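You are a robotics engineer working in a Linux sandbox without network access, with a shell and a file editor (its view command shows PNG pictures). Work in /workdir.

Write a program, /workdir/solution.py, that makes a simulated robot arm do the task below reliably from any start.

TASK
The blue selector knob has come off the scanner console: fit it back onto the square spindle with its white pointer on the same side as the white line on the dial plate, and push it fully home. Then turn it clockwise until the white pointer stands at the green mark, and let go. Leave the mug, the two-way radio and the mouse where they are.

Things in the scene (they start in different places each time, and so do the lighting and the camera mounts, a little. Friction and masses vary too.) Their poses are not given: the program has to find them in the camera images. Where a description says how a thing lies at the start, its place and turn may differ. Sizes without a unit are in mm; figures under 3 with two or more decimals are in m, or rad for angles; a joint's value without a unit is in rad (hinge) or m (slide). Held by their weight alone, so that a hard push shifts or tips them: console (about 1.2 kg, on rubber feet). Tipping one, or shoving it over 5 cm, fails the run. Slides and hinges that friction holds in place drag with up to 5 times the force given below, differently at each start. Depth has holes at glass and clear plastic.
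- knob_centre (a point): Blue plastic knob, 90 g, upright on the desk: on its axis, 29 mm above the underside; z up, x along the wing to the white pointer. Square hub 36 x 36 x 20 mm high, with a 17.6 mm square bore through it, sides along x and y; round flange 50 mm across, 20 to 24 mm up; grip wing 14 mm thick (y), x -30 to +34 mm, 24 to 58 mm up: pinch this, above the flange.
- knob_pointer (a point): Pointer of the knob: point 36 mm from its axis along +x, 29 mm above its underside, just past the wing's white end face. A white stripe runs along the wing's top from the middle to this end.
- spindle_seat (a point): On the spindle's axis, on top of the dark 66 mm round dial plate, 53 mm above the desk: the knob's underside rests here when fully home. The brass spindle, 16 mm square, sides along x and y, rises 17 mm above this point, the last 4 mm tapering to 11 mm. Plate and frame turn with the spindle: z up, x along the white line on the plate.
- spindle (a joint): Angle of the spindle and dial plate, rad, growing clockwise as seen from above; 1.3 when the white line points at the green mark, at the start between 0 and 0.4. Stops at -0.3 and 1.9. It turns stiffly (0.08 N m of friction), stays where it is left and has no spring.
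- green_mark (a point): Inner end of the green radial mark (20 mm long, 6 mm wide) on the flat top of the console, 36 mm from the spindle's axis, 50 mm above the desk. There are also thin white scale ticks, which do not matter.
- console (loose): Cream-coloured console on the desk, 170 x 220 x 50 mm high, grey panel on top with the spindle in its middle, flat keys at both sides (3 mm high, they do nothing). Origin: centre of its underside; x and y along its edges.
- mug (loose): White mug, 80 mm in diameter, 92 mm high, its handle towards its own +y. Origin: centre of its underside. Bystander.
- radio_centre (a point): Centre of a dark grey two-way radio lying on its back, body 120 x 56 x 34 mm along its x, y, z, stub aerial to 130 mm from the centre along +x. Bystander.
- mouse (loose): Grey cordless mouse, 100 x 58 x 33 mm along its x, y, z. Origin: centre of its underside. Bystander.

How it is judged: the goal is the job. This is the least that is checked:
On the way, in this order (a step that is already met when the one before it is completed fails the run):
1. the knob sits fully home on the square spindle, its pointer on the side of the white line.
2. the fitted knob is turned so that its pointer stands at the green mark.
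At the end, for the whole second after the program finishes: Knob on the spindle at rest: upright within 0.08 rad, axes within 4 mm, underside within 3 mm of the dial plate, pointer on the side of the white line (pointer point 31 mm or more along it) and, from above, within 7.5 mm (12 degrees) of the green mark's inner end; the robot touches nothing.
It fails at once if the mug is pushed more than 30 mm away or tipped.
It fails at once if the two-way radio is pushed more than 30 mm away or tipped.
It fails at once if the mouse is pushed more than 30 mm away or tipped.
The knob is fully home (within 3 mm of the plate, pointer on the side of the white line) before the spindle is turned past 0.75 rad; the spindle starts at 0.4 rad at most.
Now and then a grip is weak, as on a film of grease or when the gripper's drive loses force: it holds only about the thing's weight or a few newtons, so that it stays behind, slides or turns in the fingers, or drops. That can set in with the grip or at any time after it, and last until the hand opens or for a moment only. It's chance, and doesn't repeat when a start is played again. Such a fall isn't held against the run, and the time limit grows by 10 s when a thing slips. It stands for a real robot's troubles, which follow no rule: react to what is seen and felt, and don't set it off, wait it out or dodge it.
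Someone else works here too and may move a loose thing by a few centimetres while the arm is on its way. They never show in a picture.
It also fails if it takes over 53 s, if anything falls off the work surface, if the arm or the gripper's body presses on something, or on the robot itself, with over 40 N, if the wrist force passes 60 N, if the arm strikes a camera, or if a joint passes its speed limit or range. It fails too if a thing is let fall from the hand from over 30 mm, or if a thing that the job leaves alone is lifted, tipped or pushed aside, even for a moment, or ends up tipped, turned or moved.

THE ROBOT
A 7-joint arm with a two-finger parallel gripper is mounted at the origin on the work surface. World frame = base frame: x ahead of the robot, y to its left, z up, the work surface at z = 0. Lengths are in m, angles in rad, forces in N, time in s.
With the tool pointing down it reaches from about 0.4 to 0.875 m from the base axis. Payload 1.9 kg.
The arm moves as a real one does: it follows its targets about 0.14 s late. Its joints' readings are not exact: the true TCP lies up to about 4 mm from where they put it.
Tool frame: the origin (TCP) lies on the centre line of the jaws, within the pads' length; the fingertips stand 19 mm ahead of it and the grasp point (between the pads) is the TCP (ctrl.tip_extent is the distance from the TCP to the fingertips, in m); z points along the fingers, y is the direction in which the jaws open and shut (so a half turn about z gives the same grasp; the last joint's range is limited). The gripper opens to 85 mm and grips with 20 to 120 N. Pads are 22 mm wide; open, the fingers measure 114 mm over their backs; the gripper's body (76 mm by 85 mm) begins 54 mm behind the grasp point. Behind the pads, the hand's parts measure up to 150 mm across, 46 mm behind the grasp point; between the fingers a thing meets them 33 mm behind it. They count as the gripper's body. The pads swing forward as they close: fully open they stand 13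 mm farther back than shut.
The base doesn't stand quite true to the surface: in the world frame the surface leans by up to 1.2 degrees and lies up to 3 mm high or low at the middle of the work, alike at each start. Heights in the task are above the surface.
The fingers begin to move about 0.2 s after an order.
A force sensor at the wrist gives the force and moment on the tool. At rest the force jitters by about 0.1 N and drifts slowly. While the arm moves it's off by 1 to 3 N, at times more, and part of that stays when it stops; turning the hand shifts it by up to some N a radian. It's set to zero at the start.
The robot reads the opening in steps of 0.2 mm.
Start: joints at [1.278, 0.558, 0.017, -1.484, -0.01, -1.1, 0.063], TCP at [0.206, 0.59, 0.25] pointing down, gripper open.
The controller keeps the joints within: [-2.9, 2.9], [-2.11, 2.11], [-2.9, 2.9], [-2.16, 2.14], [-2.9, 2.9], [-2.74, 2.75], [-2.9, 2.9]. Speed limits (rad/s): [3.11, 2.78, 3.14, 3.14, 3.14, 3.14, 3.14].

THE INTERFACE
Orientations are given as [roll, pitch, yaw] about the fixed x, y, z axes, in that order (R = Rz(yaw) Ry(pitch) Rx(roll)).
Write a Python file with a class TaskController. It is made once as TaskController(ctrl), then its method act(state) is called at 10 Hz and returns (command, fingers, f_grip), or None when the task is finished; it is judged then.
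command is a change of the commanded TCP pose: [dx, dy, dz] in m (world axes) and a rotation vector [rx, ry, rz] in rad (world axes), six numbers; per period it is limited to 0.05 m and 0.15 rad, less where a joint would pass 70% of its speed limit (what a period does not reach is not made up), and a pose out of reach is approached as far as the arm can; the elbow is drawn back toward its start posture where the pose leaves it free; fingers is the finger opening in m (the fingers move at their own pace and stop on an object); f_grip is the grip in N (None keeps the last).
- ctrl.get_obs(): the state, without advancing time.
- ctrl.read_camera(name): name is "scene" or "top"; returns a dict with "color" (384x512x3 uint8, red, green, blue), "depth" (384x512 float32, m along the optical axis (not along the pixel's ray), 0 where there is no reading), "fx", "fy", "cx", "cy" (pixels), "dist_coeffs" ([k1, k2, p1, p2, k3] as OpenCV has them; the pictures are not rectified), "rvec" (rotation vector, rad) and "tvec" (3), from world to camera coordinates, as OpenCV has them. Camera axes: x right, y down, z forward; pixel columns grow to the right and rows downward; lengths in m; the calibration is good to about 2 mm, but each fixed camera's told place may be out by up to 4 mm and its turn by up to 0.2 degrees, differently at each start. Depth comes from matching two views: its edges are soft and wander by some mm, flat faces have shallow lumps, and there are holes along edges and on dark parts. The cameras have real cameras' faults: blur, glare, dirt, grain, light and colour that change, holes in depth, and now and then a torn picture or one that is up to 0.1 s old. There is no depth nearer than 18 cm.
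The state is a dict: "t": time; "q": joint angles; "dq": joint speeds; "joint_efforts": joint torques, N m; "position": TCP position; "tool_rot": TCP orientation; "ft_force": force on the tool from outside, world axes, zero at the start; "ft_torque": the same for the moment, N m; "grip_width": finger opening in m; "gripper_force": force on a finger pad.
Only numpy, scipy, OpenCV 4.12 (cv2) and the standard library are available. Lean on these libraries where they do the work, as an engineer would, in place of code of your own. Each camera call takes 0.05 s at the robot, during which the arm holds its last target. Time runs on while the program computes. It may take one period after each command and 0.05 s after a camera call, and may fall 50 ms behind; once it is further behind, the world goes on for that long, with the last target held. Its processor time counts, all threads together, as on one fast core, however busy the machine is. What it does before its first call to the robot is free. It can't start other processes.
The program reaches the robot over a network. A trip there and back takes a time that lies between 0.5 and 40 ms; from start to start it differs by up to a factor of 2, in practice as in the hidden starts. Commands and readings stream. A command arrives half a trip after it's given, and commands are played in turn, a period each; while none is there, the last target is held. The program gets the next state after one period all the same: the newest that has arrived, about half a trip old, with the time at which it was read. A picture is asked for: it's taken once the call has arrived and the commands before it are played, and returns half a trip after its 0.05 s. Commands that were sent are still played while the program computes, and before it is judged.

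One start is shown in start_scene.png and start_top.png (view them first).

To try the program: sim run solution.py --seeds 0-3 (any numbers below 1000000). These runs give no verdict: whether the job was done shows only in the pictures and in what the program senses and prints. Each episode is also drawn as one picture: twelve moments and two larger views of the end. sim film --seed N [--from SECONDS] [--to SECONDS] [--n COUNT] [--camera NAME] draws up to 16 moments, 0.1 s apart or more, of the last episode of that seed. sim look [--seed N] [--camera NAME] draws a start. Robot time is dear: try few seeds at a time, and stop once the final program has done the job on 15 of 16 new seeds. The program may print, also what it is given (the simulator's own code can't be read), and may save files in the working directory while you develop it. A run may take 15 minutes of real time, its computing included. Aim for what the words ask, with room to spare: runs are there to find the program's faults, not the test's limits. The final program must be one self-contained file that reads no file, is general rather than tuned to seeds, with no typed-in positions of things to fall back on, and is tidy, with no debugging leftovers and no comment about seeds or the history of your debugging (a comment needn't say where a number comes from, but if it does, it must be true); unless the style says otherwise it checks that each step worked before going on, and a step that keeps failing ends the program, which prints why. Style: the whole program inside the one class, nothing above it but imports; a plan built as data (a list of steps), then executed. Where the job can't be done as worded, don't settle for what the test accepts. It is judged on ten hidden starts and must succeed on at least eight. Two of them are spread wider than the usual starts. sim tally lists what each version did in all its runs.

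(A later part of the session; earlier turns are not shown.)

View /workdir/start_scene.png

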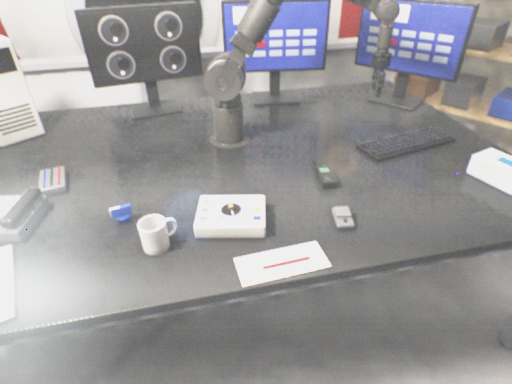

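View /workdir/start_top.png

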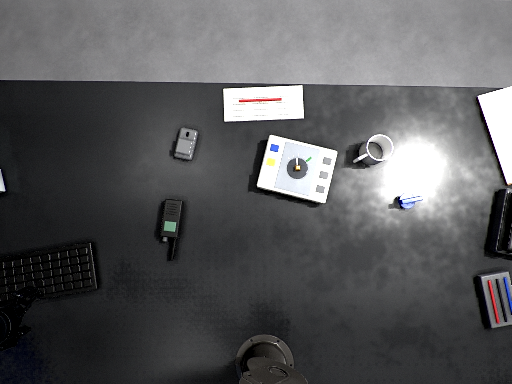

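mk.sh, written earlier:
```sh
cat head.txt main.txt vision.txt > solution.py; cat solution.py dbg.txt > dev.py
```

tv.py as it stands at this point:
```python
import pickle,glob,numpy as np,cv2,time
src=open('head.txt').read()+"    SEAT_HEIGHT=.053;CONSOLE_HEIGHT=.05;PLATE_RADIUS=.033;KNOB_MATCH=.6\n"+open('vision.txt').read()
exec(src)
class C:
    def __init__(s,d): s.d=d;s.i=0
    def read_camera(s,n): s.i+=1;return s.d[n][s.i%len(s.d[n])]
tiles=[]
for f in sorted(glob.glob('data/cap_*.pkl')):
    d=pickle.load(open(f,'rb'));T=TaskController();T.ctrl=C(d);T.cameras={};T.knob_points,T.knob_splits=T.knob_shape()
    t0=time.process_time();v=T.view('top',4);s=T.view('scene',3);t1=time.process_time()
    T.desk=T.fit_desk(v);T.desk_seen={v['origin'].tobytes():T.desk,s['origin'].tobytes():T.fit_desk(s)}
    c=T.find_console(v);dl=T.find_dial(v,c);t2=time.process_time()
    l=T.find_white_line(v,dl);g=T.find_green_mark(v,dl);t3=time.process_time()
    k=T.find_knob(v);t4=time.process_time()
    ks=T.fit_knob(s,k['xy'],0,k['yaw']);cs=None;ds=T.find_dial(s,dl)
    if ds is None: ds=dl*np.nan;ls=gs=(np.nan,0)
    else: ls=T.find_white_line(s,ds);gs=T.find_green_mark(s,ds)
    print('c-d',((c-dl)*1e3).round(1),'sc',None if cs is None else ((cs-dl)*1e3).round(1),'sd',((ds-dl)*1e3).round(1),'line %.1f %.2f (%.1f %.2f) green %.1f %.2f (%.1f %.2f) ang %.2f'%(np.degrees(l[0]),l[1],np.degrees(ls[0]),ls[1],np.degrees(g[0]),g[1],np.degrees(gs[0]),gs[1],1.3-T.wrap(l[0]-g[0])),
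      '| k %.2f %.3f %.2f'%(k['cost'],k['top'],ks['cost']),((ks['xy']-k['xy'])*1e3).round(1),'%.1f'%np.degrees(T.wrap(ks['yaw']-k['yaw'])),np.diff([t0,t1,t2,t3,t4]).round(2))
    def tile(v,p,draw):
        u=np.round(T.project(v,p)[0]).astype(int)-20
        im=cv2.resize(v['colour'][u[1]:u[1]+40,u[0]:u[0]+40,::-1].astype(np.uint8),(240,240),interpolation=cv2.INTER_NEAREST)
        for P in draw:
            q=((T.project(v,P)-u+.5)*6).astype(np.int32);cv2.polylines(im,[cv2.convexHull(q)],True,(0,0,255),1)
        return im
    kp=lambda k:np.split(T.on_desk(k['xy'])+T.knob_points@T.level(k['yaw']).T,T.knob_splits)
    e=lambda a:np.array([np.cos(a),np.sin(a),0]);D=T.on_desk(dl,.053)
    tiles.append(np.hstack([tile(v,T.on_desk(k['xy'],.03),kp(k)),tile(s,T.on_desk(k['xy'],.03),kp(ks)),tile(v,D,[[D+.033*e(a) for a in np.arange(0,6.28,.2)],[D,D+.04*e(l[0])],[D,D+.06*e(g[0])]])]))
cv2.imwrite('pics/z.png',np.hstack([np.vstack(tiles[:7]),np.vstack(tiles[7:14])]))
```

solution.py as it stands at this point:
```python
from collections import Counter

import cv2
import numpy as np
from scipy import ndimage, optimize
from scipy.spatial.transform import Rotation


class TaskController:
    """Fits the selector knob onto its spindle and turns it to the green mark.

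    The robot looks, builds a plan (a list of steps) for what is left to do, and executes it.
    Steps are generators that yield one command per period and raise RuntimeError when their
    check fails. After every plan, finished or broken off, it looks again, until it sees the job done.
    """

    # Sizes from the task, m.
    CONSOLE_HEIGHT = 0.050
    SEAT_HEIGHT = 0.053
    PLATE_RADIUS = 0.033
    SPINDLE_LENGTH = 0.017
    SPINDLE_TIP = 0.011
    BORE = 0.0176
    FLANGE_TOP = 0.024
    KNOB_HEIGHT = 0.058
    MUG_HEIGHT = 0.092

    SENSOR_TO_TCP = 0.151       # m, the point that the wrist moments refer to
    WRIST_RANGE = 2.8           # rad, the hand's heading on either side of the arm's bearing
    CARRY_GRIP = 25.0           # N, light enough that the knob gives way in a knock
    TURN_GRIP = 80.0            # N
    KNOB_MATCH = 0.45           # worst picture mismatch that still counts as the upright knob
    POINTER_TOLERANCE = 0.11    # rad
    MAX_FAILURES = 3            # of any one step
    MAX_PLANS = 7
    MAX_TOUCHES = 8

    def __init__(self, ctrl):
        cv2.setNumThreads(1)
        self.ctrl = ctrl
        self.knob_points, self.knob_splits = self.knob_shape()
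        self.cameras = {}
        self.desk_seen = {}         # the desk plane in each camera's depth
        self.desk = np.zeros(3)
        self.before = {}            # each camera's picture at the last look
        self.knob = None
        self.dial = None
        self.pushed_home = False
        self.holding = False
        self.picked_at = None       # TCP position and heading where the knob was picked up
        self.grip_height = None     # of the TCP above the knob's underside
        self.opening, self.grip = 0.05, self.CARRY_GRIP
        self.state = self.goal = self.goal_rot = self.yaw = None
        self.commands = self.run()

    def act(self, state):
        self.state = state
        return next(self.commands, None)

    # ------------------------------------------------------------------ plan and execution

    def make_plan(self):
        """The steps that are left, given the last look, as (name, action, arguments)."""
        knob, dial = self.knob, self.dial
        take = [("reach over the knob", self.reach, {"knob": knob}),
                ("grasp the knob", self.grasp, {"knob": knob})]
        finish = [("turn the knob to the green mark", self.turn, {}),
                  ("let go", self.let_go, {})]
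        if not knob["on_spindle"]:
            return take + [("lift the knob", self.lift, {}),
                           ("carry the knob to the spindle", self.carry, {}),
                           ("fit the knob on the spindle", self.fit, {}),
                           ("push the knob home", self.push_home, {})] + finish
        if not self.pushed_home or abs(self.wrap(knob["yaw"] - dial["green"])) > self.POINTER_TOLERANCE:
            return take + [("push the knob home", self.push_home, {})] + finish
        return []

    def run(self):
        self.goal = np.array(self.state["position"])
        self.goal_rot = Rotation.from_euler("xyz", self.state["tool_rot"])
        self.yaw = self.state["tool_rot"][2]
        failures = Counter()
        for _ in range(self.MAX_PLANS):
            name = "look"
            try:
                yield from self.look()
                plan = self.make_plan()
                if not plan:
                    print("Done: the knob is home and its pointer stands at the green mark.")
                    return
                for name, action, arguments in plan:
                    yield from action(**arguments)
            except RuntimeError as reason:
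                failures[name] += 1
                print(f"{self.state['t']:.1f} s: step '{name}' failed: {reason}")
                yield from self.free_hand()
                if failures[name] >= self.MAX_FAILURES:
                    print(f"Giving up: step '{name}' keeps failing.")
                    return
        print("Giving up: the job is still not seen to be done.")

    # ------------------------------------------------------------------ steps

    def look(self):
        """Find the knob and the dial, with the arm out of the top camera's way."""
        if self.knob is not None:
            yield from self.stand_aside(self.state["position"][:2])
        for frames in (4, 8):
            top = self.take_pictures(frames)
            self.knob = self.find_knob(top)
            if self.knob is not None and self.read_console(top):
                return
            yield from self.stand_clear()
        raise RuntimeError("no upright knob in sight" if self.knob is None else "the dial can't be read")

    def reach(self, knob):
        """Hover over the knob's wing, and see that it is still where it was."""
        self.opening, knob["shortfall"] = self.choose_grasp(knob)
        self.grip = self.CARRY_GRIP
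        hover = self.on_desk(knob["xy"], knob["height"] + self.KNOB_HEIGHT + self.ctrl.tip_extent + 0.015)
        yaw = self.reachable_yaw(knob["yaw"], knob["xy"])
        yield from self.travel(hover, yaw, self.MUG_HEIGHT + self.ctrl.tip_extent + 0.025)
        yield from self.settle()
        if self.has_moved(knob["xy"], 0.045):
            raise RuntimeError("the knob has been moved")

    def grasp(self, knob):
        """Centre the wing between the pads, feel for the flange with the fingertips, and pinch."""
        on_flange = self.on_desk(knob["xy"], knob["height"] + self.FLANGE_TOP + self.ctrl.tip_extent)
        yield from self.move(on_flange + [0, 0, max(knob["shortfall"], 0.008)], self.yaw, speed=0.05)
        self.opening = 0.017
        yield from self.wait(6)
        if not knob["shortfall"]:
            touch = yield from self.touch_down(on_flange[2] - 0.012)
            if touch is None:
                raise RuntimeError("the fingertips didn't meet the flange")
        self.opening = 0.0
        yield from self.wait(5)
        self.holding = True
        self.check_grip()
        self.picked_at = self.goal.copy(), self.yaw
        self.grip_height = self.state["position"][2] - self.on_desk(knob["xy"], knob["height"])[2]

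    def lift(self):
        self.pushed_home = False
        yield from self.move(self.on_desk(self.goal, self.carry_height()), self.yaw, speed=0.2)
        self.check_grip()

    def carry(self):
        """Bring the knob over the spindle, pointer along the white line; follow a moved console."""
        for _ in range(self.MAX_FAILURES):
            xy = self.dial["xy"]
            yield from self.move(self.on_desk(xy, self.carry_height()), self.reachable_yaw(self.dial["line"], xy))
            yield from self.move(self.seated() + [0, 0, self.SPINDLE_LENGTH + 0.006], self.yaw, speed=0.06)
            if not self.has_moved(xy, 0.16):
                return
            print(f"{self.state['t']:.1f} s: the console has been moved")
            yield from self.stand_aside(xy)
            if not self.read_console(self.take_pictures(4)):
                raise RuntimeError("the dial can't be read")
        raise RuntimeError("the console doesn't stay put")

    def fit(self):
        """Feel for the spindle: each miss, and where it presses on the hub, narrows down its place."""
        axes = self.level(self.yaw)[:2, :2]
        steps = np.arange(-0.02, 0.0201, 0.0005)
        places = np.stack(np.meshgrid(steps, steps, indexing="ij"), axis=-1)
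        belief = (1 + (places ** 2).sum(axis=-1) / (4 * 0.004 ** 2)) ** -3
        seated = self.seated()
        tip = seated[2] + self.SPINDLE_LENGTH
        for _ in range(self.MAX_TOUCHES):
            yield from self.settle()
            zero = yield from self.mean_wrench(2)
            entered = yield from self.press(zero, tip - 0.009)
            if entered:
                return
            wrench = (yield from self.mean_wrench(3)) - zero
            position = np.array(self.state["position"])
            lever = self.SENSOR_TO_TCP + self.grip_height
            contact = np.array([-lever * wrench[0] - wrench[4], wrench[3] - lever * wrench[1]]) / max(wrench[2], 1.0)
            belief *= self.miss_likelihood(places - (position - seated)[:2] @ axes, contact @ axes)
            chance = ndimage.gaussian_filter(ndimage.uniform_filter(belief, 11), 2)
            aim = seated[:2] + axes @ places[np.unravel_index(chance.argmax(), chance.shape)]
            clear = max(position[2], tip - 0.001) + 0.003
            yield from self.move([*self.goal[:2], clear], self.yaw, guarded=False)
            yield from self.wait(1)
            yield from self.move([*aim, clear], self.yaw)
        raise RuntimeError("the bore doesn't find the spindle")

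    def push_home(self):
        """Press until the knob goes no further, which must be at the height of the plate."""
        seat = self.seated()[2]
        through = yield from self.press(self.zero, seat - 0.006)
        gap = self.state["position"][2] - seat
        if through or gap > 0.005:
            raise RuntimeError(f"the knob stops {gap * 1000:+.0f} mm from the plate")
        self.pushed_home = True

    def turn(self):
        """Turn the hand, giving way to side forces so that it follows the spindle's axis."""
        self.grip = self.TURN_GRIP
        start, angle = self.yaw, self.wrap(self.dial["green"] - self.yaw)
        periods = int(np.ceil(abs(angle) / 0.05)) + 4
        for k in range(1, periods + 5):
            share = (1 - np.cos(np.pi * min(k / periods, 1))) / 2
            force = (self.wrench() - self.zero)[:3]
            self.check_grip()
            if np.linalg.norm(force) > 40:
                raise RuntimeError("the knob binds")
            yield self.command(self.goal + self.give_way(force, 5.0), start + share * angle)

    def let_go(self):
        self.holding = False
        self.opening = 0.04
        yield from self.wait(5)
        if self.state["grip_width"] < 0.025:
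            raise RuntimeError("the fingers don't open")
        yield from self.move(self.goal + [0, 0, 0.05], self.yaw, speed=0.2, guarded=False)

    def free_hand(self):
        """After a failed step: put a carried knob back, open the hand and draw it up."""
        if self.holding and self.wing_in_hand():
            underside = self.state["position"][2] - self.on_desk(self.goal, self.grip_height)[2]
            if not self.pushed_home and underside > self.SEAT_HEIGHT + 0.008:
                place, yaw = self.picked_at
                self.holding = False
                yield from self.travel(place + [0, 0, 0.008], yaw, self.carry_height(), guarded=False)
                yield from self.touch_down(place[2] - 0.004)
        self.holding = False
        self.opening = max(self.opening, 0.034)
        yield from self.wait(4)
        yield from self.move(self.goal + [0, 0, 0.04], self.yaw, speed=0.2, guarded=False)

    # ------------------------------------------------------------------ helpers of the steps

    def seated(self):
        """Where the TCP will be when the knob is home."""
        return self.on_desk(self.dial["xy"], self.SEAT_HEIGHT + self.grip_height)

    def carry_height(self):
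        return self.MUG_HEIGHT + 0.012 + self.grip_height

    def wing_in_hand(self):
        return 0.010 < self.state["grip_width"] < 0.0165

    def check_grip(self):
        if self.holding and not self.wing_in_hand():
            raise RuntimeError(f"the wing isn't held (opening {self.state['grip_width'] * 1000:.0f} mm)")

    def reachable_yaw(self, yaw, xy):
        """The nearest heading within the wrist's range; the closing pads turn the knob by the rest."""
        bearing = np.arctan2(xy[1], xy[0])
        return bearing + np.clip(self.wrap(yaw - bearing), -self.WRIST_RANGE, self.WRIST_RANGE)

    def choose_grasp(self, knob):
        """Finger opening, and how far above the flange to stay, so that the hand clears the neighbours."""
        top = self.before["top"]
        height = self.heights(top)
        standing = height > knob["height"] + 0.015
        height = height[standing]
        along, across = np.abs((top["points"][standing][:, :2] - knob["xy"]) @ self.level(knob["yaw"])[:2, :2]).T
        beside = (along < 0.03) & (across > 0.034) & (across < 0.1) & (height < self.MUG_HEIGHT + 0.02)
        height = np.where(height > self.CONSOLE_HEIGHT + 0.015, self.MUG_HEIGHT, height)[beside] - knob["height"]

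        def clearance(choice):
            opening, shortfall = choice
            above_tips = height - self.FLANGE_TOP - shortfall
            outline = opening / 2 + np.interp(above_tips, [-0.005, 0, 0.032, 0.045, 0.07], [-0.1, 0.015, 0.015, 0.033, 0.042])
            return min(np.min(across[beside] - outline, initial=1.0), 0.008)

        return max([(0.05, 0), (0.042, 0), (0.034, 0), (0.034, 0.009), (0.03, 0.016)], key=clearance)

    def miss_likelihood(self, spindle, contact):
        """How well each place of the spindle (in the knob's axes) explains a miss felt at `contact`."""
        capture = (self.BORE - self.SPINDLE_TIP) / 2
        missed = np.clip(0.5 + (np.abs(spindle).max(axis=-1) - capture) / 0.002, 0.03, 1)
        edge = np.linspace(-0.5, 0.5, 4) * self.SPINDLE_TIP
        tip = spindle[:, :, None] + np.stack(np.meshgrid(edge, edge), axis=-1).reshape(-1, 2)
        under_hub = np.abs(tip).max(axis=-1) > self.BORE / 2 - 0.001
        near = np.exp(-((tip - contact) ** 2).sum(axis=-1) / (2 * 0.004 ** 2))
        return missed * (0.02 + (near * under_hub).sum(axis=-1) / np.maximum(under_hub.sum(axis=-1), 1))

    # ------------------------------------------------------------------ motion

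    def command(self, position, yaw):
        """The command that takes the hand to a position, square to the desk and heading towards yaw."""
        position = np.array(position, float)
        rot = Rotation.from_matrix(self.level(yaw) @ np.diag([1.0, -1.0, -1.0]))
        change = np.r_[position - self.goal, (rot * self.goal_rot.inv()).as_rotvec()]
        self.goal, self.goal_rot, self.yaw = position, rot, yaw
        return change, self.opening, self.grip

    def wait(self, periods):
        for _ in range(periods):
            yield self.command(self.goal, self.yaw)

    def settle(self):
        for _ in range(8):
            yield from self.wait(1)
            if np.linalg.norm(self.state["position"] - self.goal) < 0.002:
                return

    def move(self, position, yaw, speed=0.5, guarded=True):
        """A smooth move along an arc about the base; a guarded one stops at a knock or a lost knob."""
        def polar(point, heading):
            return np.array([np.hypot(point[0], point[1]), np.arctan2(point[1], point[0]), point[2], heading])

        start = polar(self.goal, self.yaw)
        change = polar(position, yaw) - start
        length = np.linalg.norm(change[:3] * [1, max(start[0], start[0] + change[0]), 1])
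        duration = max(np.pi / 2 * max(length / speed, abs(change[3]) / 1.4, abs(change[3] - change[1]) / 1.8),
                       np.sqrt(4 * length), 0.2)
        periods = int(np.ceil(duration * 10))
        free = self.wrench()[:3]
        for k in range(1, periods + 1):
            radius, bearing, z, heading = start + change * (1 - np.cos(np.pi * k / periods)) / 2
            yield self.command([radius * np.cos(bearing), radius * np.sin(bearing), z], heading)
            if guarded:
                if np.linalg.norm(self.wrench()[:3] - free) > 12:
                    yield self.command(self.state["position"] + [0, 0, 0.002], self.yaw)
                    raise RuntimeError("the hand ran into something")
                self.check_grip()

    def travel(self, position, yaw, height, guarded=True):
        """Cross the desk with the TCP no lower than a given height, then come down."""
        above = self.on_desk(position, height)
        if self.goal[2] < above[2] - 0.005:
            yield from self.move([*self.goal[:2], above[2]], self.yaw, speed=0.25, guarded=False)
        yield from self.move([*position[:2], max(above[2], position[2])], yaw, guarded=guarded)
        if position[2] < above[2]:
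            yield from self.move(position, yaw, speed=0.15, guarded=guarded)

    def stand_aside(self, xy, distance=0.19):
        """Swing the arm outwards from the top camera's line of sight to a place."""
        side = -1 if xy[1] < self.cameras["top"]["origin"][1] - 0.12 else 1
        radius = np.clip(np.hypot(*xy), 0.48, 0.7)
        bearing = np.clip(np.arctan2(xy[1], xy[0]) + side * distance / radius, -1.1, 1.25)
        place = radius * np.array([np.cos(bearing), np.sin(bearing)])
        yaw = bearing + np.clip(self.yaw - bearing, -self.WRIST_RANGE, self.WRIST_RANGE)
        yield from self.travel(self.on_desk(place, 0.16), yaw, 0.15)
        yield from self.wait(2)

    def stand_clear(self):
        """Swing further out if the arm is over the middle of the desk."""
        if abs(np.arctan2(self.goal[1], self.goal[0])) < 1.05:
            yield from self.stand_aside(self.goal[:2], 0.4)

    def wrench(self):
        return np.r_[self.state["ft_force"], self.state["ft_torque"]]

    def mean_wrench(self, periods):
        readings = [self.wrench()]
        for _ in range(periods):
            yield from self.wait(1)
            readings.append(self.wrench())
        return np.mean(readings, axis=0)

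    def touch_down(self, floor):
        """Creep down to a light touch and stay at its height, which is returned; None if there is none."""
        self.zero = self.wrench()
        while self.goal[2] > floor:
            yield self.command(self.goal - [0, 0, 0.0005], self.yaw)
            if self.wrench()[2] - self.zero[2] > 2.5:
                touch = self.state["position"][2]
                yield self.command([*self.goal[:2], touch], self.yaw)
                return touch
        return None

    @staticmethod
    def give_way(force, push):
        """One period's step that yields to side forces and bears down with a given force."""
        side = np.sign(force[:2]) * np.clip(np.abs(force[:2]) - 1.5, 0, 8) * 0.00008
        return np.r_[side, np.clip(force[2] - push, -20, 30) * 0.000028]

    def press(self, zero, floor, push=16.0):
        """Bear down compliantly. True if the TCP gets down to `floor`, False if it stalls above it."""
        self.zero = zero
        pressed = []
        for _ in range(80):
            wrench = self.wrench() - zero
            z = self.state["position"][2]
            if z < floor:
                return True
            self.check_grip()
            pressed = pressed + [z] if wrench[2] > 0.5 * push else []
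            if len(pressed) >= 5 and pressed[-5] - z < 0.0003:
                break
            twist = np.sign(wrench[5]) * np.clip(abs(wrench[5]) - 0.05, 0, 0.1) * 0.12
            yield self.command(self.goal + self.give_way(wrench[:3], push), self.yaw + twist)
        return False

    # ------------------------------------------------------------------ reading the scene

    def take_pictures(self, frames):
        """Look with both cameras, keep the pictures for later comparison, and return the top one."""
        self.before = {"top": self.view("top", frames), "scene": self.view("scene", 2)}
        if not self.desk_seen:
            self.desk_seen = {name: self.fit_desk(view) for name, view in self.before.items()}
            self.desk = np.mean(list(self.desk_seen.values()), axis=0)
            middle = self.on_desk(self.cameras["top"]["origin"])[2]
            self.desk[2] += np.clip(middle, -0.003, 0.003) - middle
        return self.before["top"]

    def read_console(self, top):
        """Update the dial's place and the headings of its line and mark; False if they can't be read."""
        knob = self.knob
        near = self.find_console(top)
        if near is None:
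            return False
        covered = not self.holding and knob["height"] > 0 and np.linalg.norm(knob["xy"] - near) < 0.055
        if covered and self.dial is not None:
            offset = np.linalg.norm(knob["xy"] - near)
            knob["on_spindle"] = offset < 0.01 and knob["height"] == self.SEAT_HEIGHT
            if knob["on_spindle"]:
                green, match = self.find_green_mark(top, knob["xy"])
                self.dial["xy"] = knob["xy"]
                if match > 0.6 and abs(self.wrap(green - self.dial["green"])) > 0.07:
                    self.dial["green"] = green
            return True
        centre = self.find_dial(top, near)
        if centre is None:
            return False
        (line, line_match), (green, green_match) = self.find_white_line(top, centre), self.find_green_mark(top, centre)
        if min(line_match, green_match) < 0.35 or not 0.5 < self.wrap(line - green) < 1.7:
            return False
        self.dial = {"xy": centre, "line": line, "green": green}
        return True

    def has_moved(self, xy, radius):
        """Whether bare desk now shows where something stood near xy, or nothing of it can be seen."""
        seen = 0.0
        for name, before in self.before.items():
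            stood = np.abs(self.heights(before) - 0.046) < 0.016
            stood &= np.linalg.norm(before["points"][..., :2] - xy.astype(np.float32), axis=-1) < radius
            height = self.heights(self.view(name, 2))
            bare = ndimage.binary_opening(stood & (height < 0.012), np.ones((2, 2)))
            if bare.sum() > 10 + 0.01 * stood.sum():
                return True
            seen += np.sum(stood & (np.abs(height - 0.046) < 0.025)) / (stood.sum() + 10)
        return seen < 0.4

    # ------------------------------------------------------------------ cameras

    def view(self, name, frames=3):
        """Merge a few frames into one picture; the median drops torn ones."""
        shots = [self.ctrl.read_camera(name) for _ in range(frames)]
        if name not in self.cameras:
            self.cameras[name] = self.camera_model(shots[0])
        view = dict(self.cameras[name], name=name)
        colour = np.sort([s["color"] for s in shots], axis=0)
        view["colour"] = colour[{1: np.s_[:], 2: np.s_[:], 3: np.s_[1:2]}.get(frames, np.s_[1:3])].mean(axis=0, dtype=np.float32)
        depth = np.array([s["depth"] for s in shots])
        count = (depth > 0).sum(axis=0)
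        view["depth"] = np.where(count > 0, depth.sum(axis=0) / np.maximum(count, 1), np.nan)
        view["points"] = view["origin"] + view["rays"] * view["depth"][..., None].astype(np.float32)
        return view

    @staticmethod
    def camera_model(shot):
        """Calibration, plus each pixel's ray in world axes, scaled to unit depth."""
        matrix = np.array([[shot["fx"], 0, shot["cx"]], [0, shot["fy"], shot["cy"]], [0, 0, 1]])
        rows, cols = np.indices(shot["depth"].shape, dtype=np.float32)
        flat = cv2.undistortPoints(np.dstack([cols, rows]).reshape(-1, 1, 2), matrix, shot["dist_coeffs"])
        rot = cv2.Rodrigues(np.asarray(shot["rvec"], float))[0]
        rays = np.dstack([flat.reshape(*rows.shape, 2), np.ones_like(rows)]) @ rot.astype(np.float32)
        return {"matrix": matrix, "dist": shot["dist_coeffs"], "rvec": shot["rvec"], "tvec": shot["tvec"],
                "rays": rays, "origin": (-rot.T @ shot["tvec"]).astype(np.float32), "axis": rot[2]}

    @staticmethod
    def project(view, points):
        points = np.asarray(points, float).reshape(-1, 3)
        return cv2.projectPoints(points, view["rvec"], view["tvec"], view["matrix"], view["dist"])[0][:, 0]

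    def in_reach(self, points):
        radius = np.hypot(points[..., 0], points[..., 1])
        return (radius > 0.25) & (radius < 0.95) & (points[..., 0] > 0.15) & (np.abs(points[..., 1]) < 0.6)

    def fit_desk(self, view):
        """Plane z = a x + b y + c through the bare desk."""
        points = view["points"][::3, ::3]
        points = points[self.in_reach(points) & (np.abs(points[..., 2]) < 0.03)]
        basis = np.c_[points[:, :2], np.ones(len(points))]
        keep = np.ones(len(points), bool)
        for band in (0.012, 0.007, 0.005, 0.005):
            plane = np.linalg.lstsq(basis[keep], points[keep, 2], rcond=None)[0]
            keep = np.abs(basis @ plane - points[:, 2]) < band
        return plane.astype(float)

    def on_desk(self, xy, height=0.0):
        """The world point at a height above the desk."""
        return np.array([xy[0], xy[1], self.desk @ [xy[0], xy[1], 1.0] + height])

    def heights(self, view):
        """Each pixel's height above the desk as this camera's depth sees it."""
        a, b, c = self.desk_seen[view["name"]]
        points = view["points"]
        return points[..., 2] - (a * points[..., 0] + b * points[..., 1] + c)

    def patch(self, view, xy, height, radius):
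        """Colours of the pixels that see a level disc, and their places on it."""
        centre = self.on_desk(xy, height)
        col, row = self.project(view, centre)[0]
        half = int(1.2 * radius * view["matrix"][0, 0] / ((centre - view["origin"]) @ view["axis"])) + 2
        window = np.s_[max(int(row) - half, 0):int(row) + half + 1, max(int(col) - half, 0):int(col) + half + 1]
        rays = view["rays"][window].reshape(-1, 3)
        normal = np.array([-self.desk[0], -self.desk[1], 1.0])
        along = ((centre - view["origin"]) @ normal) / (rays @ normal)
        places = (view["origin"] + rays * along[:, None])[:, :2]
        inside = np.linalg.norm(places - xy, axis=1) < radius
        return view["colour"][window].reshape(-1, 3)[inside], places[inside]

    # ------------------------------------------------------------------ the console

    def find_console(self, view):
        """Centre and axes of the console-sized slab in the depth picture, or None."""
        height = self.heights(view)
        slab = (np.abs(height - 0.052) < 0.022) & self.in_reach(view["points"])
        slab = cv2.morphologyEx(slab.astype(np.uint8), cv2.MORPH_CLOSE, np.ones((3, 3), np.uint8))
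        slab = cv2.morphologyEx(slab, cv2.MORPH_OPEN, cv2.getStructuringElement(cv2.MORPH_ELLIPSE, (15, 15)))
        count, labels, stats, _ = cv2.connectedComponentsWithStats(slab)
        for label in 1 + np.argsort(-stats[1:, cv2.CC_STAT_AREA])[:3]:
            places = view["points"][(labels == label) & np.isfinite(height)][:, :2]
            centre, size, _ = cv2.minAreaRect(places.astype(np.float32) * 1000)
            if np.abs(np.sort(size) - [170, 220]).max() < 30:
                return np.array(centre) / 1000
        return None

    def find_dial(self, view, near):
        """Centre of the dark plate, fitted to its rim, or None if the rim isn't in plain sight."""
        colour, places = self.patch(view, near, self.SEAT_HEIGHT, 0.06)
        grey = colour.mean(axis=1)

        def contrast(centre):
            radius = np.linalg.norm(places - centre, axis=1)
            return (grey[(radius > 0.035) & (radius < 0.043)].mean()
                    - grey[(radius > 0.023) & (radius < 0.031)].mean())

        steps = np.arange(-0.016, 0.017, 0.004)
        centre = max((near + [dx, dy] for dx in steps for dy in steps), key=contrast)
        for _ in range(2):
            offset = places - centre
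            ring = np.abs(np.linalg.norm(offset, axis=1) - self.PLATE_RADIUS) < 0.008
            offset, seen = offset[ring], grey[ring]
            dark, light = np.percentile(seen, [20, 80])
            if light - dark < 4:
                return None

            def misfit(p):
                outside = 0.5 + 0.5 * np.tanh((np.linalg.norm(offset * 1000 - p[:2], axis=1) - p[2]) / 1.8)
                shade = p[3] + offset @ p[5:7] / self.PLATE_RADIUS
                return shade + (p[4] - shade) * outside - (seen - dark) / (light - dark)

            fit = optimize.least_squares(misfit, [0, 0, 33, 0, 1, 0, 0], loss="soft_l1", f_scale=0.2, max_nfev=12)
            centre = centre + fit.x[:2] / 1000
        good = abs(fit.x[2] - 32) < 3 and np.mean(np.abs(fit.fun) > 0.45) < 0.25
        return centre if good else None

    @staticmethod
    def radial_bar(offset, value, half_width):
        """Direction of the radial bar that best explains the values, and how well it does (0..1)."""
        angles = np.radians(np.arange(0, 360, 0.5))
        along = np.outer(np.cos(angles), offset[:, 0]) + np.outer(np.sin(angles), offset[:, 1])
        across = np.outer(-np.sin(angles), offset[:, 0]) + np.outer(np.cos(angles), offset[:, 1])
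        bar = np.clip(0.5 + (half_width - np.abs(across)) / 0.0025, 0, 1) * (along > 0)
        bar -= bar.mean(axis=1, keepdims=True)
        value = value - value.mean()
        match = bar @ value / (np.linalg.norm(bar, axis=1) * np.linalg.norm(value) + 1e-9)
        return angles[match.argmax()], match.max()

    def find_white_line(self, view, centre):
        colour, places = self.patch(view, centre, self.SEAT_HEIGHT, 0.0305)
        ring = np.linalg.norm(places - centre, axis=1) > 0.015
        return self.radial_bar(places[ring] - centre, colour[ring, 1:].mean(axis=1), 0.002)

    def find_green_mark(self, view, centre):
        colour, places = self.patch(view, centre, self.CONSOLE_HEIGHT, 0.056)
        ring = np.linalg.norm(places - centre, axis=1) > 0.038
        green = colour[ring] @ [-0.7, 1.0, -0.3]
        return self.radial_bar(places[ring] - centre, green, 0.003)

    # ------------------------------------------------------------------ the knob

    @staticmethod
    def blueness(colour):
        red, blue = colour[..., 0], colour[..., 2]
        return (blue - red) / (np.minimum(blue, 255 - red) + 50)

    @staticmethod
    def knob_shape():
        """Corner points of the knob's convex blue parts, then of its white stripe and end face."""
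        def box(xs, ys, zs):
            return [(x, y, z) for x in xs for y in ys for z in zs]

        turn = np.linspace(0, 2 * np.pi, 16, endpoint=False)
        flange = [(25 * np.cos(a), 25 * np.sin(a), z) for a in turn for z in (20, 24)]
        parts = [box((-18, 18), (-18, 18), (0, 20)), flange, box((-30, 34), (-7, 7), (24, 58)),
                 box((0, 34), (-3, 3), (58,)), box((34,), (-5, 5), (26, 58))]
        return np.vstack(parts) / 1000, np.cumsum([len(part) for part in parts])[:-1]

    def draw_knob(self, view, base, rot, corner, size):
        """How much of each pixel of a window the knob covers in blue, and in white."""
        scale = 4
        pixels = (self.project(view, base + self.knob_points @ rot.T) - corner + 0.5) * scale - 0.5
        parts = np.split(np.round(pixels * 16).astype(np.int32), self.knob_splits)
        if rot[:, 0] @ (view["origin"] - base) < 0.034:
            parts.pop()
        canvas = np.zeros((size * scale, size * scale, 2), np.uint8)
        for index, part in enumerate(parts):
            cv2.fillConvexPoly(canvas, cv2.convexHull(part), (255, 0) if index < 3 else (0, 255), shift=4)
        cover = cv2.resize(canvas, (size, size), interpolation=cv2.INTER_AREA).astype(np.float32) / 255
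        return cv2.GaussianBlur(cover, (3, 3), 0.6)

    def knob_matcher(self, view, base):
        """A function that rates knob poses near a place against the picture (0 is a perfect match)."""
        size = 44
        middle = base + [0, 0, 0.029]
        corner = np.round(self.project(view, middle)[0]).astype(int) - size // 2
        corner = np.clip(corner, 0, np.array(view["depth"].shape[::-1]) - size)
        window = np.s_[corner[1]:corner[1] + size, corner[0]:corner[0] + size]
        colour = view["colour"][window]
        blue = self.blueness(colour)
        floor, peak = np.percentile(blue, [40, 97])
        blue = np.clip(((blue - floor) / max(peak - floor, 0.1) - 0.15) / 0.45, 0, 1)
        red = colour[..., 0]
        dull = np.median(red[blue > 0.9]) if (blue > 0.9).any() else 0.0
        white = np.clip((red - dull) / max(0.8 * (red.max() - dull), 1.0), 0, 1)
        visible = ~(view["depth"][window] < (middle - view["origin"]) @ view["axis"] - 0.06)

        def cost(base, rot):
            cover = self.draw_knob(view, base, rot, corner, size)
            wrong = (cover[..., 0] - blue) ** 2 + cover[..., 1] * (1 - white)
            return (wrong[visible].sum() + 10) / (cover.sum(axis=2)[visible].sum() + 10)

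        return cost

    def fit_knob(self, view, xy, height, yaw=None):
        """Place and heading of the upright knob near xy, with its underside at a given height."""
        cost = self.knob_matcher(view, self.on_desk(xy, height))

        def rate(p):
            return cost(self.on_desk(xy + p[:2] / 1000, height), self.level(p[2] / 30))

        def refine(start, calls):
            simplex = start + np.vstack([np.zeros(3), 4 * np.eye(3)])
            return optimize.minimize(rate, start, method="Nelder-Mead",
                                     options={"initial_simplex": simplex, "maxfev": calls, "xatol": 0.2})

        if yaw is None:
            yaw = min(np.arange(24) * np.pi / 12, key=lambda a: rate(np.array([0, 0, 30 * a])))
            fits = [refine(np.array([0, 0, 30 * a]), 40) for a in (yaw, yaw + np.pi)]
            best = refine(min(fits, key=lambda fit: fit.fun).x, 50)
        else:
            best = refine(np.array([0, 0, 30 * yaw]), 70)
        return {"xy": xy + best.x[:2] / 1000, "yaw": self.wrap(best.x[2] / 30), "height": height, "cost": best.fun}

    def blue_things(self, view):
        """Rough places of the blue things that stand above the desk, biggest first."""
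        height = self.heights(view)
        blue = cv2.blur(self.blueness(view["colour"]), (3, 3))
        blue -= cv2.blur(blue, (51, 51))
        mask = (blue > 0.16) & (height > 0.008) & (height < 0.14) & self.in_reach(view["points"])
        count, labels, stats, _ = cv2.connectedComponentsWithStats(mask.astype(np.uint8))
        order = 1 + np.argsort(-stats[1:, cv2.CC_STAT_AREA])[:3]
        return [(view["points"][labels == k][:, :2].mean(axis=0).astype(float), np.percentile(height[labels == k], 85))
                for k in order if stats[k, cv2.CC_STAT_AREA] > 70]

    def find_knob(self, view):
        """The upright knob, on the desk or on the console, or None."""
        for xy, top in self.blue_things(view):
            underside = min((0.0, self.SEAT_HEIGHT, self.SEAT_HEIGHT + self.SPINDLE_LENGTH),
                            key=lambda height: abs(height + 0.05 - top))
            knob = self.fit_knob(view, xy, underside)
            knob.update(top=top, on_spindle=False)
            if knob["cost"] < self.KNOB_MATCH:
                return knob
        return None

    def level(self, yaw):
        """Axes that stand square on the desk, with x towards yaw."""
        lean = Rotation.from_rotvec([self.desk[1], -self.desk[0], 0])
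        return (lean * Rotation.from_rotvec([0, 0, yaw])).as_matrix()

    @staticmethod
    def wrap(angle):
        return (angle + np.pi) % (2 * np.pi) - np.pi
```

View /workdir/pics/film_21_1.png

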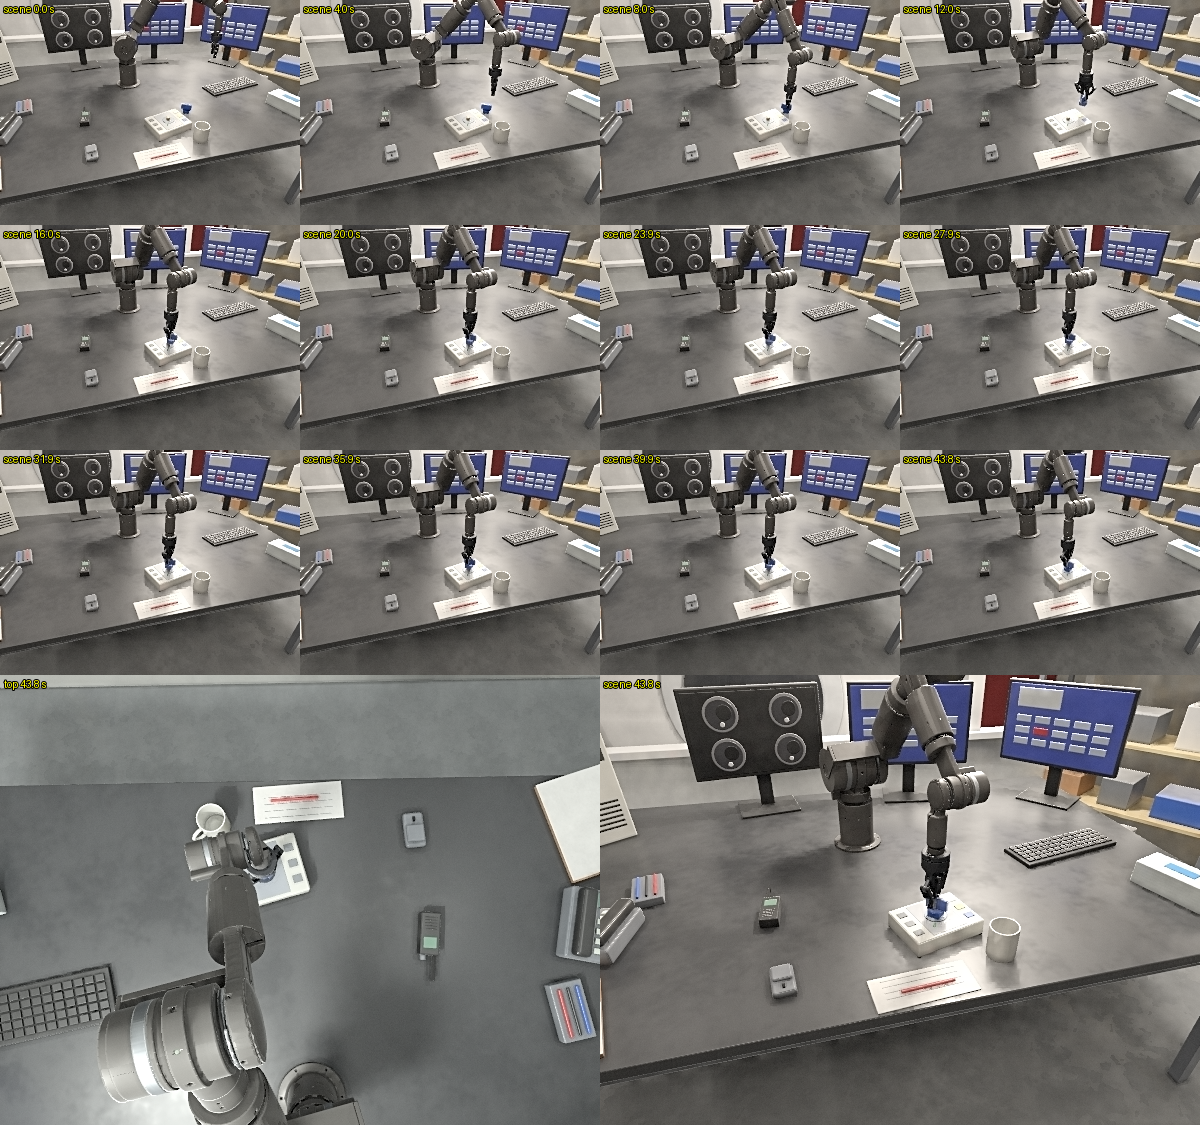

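```bash
cd /workdir; python3 - <<'E'
import re
s=open('main.txt').read()
def rep(a,b):
    global s
    assert s.count(a)==1,(s.count(a),a); s=s.replace(a,b)
def fn(name,new):
    global s
    m=re.search(r'    (@staticmethod\n    )?def %s\(.*?\n\n(?=    (def |@|# ---))'%name,s,re.S); s=s[:m.start()]+new+('\n' if new else '')+s[m.end():]
rep('''                           ("carry the knob to the spindle"''','''                           ("show the knob to the camera", self.show, {}),
                           ("carry the knob to the spindle"''')
rep('''        finish = [("turn the knob to the green mark", self.turn, {}),
''','''        finish = [("push the knob home", self.push_home, {}),
                  ("turn the knob to the green mark", self.turn, {}),
''')
rep(''',
                           ("push the knob home", self.push_home, {})] + finish''','''] + finish''')
rep('''take + [("push the knob home", self.push_home, {})] + finish''','take + finish')
rep('''        self.opening, self.grip = 0.05,''','''        self.grip_shift = 0.0       # of the knob's axis from the TCP, along the wing
        self.camera_error = np.zeros(2)     # where the top camera sees a point, less where the arm finds it
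        self.zero = np.zeros(6)     # the wrist sensor's reading when touching nothing
        self.opening, self.grip = 0.05,''')
rep('''        hover = self.on_desk(knob["xy"], knob''','''        hover = self.on_desk(knob["xy"] - self.camera_error, knob''')
fn('grasp','''    def grasp(self, knob):
        """Centre the wing between the pads, feel for the flange with the fingertips, and pinch."""
        underside = self.on_desk(self.goal, knob["height"])
        on_flange = underside + [0, 0, self.FLANGE_TOP + self.ctrl.tip_extent]
        if self.opening < self.WIDE_OPENING:
            yield from self.move(on_flange + [0, 0, 0.04], self.yaw, speed=0.05)
            if (yield from self.touch_down(on_flange[2] + 0.019, 0.007)):
                self.spare_opening += 0.012
                raise RuntimeError("a finger came down on something")
        yield from self.move(on_flange + [0, 0, max(knob["shortfall"], 0.008)], self.yaw, speed=0.05)
        self.opening = 0.017
        yield from self.wait(5)
        if not knob["shortfall"] and not (yield from self.touch_down(on_flange[2] - 0.012)):
            raise RuntimeError("the fingertips didn't meet the flange")
        self.opening = 0.0
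        yield from self.wait(5)
        self.holding = True
        self.check_grip()
        self.picked_at = self.goal.copy(), self.yaw
        self.grip_height = self.state["position"][2] - underside[2]
        self.grip_shift = 0.0
''')
rep('''    CARRY_GRIP =''','''    WIDE_OPENING = 0.056        # m, straddles the wing whatever the camera's error
    CARRY_GRIP =''')
rep('self.opening, self.grip = 0.05, self.CARRY_GRIP','self.spare_opening = 0.0\n        self.opening, self.grip = self.WIDE_OPENING, self.CARRY_GRIP')
rep('''        return max([(0.05, 0), (0.042, 0), (0.034, 0), (0.034, 0.009), (0.03, 0.016)], key=clearance)''','''        choices = [(self.WIDE_OPENING, 0), (0.046, 0), (0.038, 0), (0.038, 0.009), (0.034, 0.016)]
        opening, shortfall = max(choices, key=clearance)
        return opening + self.spare_opening, shortfall''')
rep('initial=1.0), 0.008)','initial=1.0), 0.012)')
fn('lift','''    def lift(self):
        self.pushed_home = False
        yield from self.move(self.on_desk(self.goal, self.carry_height()), self.yaw, speed=0.2, guarded=False)
        self.check_grip()

    def show(self):
        """Hold the knob where the top camera sees it under the hand, to learn how camera and arm disagree."""
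        side = self.cameras["top"]["origin"][:2] + 0.34 * self.heading(1.36)
        yield from self.move(self.on_desk(side, self.carry_height()), 0.9)
        yield from self.wait(3)
        top = self.take_pictures(4)
        yield from self.wait(1)
        tcp = np.array(self.state["position"])
        height = tcp[2] - self.on_desk(tcp, self.grip_height)[2]
        seen = self.fit_held_knob(top, tcp[:2], height, self.yaw)
        if seen["cost"] > self.KNOB_MATCH:
            raise RuntimeError("the knob doesn't sit properly in the hand")

        # Unknown: the change of the camera's error (x, y) and the knob's shift along the pads.
        # The error made the shift when the knob was picked up, and both add up in the picture.
        rows = np.array([[1, 0, 0], [0, 1, 0], [*self.heading(self.picked_at[1]), 1],
                         [1, 0, np.cos(self.yaw)], [0, 1, np.sin(self.yaw)]])
        values = np.r_[0, 0, 0, seen["xy"] - tcp[:2] - self.camera_error]
        spreads = np.array([0.005, 0.005, 0.002, 0.001, 0.001])
        solution = np.linalg.lstsq(rows / spreads[:, None], values / spreads, rcond=None)[0]
        self.camera_error = self.camera_error + solution[:2]
        self.grip_shift = solution[2]
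        if not self.read_console(top):
            raise RuntimeError("the dial can't be read")
''')
fn('carry','''    def carry(self):
        """Bring the knob over the spindle, pointer along the white line; follow a moved console."""
        for _ in range(self.MAX_FAILURES):
            yaw = self.reachable_yaw(self.dial["line"], self.dial["xy"])
            seated = self.seated(yaw)
            yield from self.move(self.on_desk(seated, self.carry_height()), yaw)
            yield from self.wait(2)
            if not self.has_moved(self.dial["xy"], 0.16):
                return
            print(f"{self.state['t']:.1f} s: the console has been moved")
            yield from self.stand_aside(self.dial["xy"])
            if not self.read_console(self.take_pictures(4)):
                raise RuntimeError("the dial can't be read")
        raise RuntimeError("the console doesn't stay put")
''')
fn('fit','''    def fit(self):
        """Feel for the spindle: each miss, and where it presses on the hub, narrows down its place."""
        yaw, seated = self.yaw, self.seated(self.yaw)
        axes = self.level(yaw)[:2, :2]
        steps = np.arange(-0.02, 0.0201, 0.0005)
        places = np.stack(np.meshgrid(steps, steps, indexing="ij"), axis=-1)
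        belief = (1 + (places ** 2).sum(axis=-1) / (3 * 0.003 ** 2)) ** -2.5
        aim, tip = seated[:2], seated[2] + self.SPINDLE_LENGTH
        start = tip + 0.005
        for _ in range(self.MAX_TOUCHES):
            yield from self.move([*aim, start], yaw, speed=0.05)
            yield from self.wait(2)
            self.zero = yield from self.mean_wrench(2)
            if (yield from self.press(tip - 0.009)):
                return
            wrench = (yield from self.mean_wrench(2)) - self.zero
            position = np.array(self.state["position"])
            lever = self.SENSOR_TO_TCP + self.grip_height
            contact = np.array([-lever * wrench[0] - wrench[4], wrench[3] - lever * wrench[1]]) / max(wrench[2], 1.0)
            belief *= self.miss_likelihood(places - (position - seated)[:2] @ axes, contact @ axes - [self.grip_shift, 0])
            chance = ndimage.gaussian_filter(ndimage.uniform_filter(belief, 11), 2)
            aim = seated[:2] + axes @ places[np.unravel_index(chance.argmax(), chance.shape)]
            start = max(position[2], tip - 0.001) + 0.002
            yield from self.move([*position[:2], start + 0.008], yaw, guarded=False)
            yield from self.move([*aim, start + 0.008], yaw, guarded=False)
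        raise RuntimeError("the bore doesn't find the spindle")
''')
fn('push_home','''    def push_home(self):
        """Press until the knob goes no further, which must be at the height of the plate."""
        seat = self.seated(self.yaw)[2]
        through = yield from self.press(seat - 0.007)
        gap = self.state["position"][2] - seat
        if through or gap > 0.005:
            raise RuntimeError(f"the knob stops {gap * 1000:+.0f} mm from the plate")
        self.pushed_home = True
''')
fn('turn','''    def turn(self):
        """Turn the hand about the knob's axis, giving way to side forces."""
        self.grip = self.TURN_GRIP
        yield self.command(self.state["position"] + [0, 0, 0.001], self.yaw)
        start, angle = self.yaw, self.wrap(self.dial["green"] - self.yaw)
        periods = int(np.ceil(abs(angle) / 0.045)) + 4
        for k in range(1, periods + 4):
            yaw = start + angle * (1 - np.cos(np.pi * min(k / periods, 1))) / 2
            force = (self.wrench() - self.zero)[:3]
            self.check_grip()
            if np.linalg.norm(force) > 45:
                raise RuntimeError("the knob binds")
            swing = self.grip_shift * (self.heading(self.yaw) - self.heading(yaw))
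            rise = np.clip(force[2] - 15, 0, 20) * 0.00005
            yield self.command(self.goal + [*(swing + self.give_way(force)), rise], yaw)
''')
fn('seated','''    def seated(self, yaw):
        """Where the TCP will be when the knob is home."""
        xy = self.dial["xy"] - self.camera_error - self.grip_shift * self.heading(yaw)
        return self.on_desk(xy, self.SEAT_HEIGHT + self.grip_height)
''')
fn('touch_down','''    def touch_down(self, floor, speed=0.005):
        """Creep down to a light touch and stay at its height; False if there is none above `floor`."""
        self.zero = self.wrench()
        while self.goal[2] > floor:
            yield self.command(self.goal - [0, 0, 0.1 * speed], self.yaw)
            if self.wrench()[2] - self.zero[2] > 2.5:
                yield self.command([*self.goal[:2], self.state["position"][2] + 0.0003], self.yaw)
                return True
        return False
''')
fn('give_way','''    @staticmethod
    def give_way(force):
        """One period's sideways step with the force; none under load, when the joints stick unevenly."""
        if force[2] > 10:
            return np.zeros(2)
        return np.sign(force[:2]) * np.clip(np.abs(force[:2]) - 2, 0, 6) * 0.00007
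''')
fn('press','''    def press(self, floor, push=17.0):
        """Bear down compliantly. True if the TCP gets down to `floor`, False if it stalls above it."""
        pressed = []
        for _ in range(80):
            wrench = self.wrench() - self.zero
            z = self.state["position"][2]
            if z < floor:
                return True
            self.check_grip()
            pressed = pressed + [z] if wrench[2] > 0.7 * push else []
            if wrench[2] > 2 * push or len(pressed) >= 3 and pressed[-3] - z < 0.0003:
                break
            twist = np.sign(wrench[5]) * np.clip(abs(wrench[5]) - 0.12, 0, 0.1) * 0.1
            sink = np.clip(push - wrench[2], -20, push) * 0.00003
            yield self.command(self.goal + [*self.give_way(wrench[:3]), -sink], self.yaw + twist)
        return False
''')
rep('''        free = self.wrench()[:3]
''','''        free = self.wrench()[:3]
''')
rep('radius * np.array([np.cos(bearing), np.sin(bearing)])','radius * self.heading(bearing)')
open('main.txt','w').write(s)

s=open('vision.txt').read()
rep('''        visible = ~(view["depth"][window] < (middle - view["origin"]) @ view["axis"] - 0.06)
''','''        hidden = ~(view["depth"][window] > (middle - view["origin"]) @ view["axis"] - 0.05) & (blue < 0.5)
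        visible = ~ndimage.binary_dilation(ndimage.binary_opening(hidden, np.ones((3, 3))), iterations=2)
''')
rep('''            return (wrong[visible].sum() + 10) / (cover.sum(axis=2)[visible].sum() + 10)
''','''            stray = np.maximum(blue - cover.sum(axis=2), 0) ** 2
            return (np.where(visible, wrong, stray).sum() + 10) / (cover.sum(axis=2)[visible].sum() + 10)
''')
rep('[40, 97]','[40, 98]')
rep('''    def blue_things(''','''    def fit_held_knob(self, view, xy, height, yaw):
        """Place of the knob that hangs near xy with a known heading, partly hidden by the hand."""
        cost = self.knob_matcher(view, self.on_desk(xy, height))
        rot = self.level(yaw)

        def rate(shift):
            return cost(self.on_desk(xy + np.asarray(shift) / 1000, height), rot)

        start = np.array(min(((x, y) for x in range(-18, 19, 6) for y in range(-18, 19, 6)), key=rate), float)
        best = optimize.minimize(rate, start, method="Nelder-Mead", options={
            "initial_simplex": start + [[0, 0], [3, 0], [0, 3]], "maxfev": 40, "xatol": 0.2})
        return {"xy": xy + best.x / 1000, "cost": best.fun}

    def blue_things(''')
rep('''    @staticmethod
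    def wrap(''','''    @staticmethod
    def heading(yaw):
        return np.array([np.cos(yaw), np.sin(yaw)])

    @staticmethod
    def wrap(''')
open('vision.txt','w').write(s)
s=open('dbg.txt').read()
s=s.replace('s.seated()','s.seated(s.yaw)').replace('lift carry','lift show carry')
rep("                    if x:","                    if n=='show': x='e %s g %.1f'%((s.camera_error*1e3).round(1),s.grip_shift*1e3)\n                    if x:")
rep("    def view(","    def fit_held_knob(s,v,xy,h,y):\n        r=super().fit_held_knob(v,xy,h,y);print('   held',((r['xy']-xy)*1e3).round(1),'cost %.2f h %.4f'%(r['cost'],h));return r\n    def view(")
open('dbg.txt','w').write(s)
E
rm data/run_*; sh mk.sh; sim run dev.py --seeds 0-3
```

```text
seed 0: ran (29.37 s, 0.09 s of it while the program computed)
  peaks (forces smoothed over 0.04 s; joint_speed as a share of its limit): {'wrist_N': 30.5, 'joint_speed': 0.32}
  printed:
    data/run_1799221995038_22548
    0.0 look knob [ 657.3 -185.3] yaw 83.6 cost 0.10 top 50 | dial [640.3  19.3] line 2.0 green 306.5
    4.7 reach open 0.056 short 0.000 relyaw 1.73
    9.7 grasp gh 41.8
       held [5.2 0.6] cost 0.09 h 0.1050
    13.5 show e [ 3.7 -1.4] g 2.2
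    22.4 push_home off [ 1.7 -2.3 -0.4] dyaw 0.0
    27.5 look knob [639.7  19.1] yaw -50.6 cost 0.23 top 100 | dial [639.7  19.1] line 2.0 green 306.0
    Done: the knob is home and its pointer stands at the green mark.
seed 1: ran (47.21 s, 0.34 s of it while the program computed)
  peaks (forces smoothed over 0.04 s; joint_speed as a share of its limit): {'wrist_N': 23.5, 'joint_speed': 0.35}
  printed:
    data/run_1799221995130_22547
    0.0 look knob [497.1 293.3] yaw -122.5 cost 0.11 top 44 | dial [617.8 127.4] line 45.5 green 339.0
    5.1 reach open 0.056 short 0.000 relyaw -2.67
    9.3 grasp gh 46.6
       held [ 3.7 14.4] cost 0.15 h 0.1050
    14.7 show e [-0.8  8.5] g 7.3
    23.2 push_home off [-1.1  1.8  0.5] dyaw 0.0
    30.8 s: step 'look' failed: no upright knob in sight
    32.5 s: step 'look' failed: no upright knob in sight
    34.8 look knob [622.5 128.9] yaw -14.3 cost 0.34 top 90 | dial [622.5 128.9] line 45.5 green 339.0
    37.8 reach open 0.056 short 0.000 relyaw -0.45
    42.0 grasp gh 46.1
    42.2 push_home off [0.1 0.6 0. ] dyaw -59.8
    45.4 look knob [621.8 127.6] yaw -19.5 cost 0.39 top 97 | dial [621.8 127.6] line 45.5 green 339.0
    Done: the knob is home and its pointer stands at the green mark.
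seed 2: ran (49.89 s, 0.06 s of it while the program computed)
  peaks (forces smoothed over 0.04 s; joint_speed as a share of its limit): {'wrist_N': 35.86, 'joint_speed': 0.25}; upsets: ['knob was moved 19 mm at 4.2 s']
  printed:
    data/run_1799221995038_22549
    0.0 look knob [ 504.  -269.1] yaw -163.5 cost 0.12 top 51 | dial [481.1 -94.7] line 9.5 green 309.0
    5.8 s: step 'reach over the knob' failed: the knob has been moved
    8.4 look knob [ 521.7 -277.5] yaw -161.6 cost 0.14 top 51 | dial [481.2 -94.7] line 9.5 green 309.0
    10.5 reach open 0.046 short 0.000 relyaw -2.33
    17.4 grasp gh 43.9
       held [13.2  9.8] cost 0.30 h 0.1049
    23.4 show e [7.6 2.9] g 8.8
    33.0 push_home off [ 0.4  2.3 -0.3] dyaw 0.0
    38.3 look knob [482.8 -95.5] yaw -44.3 cost 0.20 top 99 | dial [482.8 -95.5] line 9.5 green 309.0
    40.1 reach open 0.056 short 0.000 relyaw -0.58
    44.7 grasp gh 43.8
    44.9 push_home off [ 0.2  0.7 -0.1] dyaw -53.8
    48.1 look knob [482.4 -95.2] yaw -46.7 cost 0.23 top 101 | dial [482.4 -95.2] line 9.5 green 309.0
    Done: the knob is home and its pointer stands at the green mark.
seed 3: ran (40.41 s, 0.14 s of it while the program computed)
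  peaks (forces smoothed over 0.04 s; joint_speed as a share of its limit): {'wrist_N': 37.57, 'joint_speed': 0.4}; upsets: ['knob was moved 25 mm at 1.3 s']
  printed:
    data/run_1799221995038_22551
    0.0 look knob [376.1 362.3] yaw -6.5 cost 0.10 top 51 | dial [459.4   5. ] line 38.5 green 325.5
    2.9 s: step 'reach over the knob' failed: the knob has been moved
    5.3 look knob [363.3 383.8] yaw -6.8 cost 0.09 top 50 | dial [459.4   5. ] line 38.5 green 325.5
    7.5 reach open 0.056 short 0.000 relyaw -0.93
    11.6 grasp gh 46.6
       held [ 4.6 -1.8] cost 0.20 h 0.1050
    14.6 show e [6.7 1.8] g -4.6
    23.4 push_home off [ 1.8  1.1 -0.6] dyaw 0.0
    29.2 look knob [458.7   3.1] yaw -26.9 cost 0.13 top 99 | dial [458.7   3.1] line 38.5 green 325.5
    31.0 reach open 0.056 short 0.000 relyaw -0.48
    35.1 grasp gh 46.0
    35.4 push_home off [0.6 1.2 0. ] dyaw -65.4
    38.5 look knob [456.3  -1.3] yaw -29.1 cost 0.18 top 98 | dial [456.3  -1.3] line 38.5 green 325.5
    Done: the knob is home and its pointer stands at the green mark.
seed 0 drawn, picture: /workdir/pics/film_25_0.png
seed 1 drawn, picture: /workdir/pics/film_25_1.png
seed 2 drawn, picture: /workdir/pics/film_25_2.png
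seed 3 drawn, picture: /workdir/pics/film_25_3.png
4 run
```

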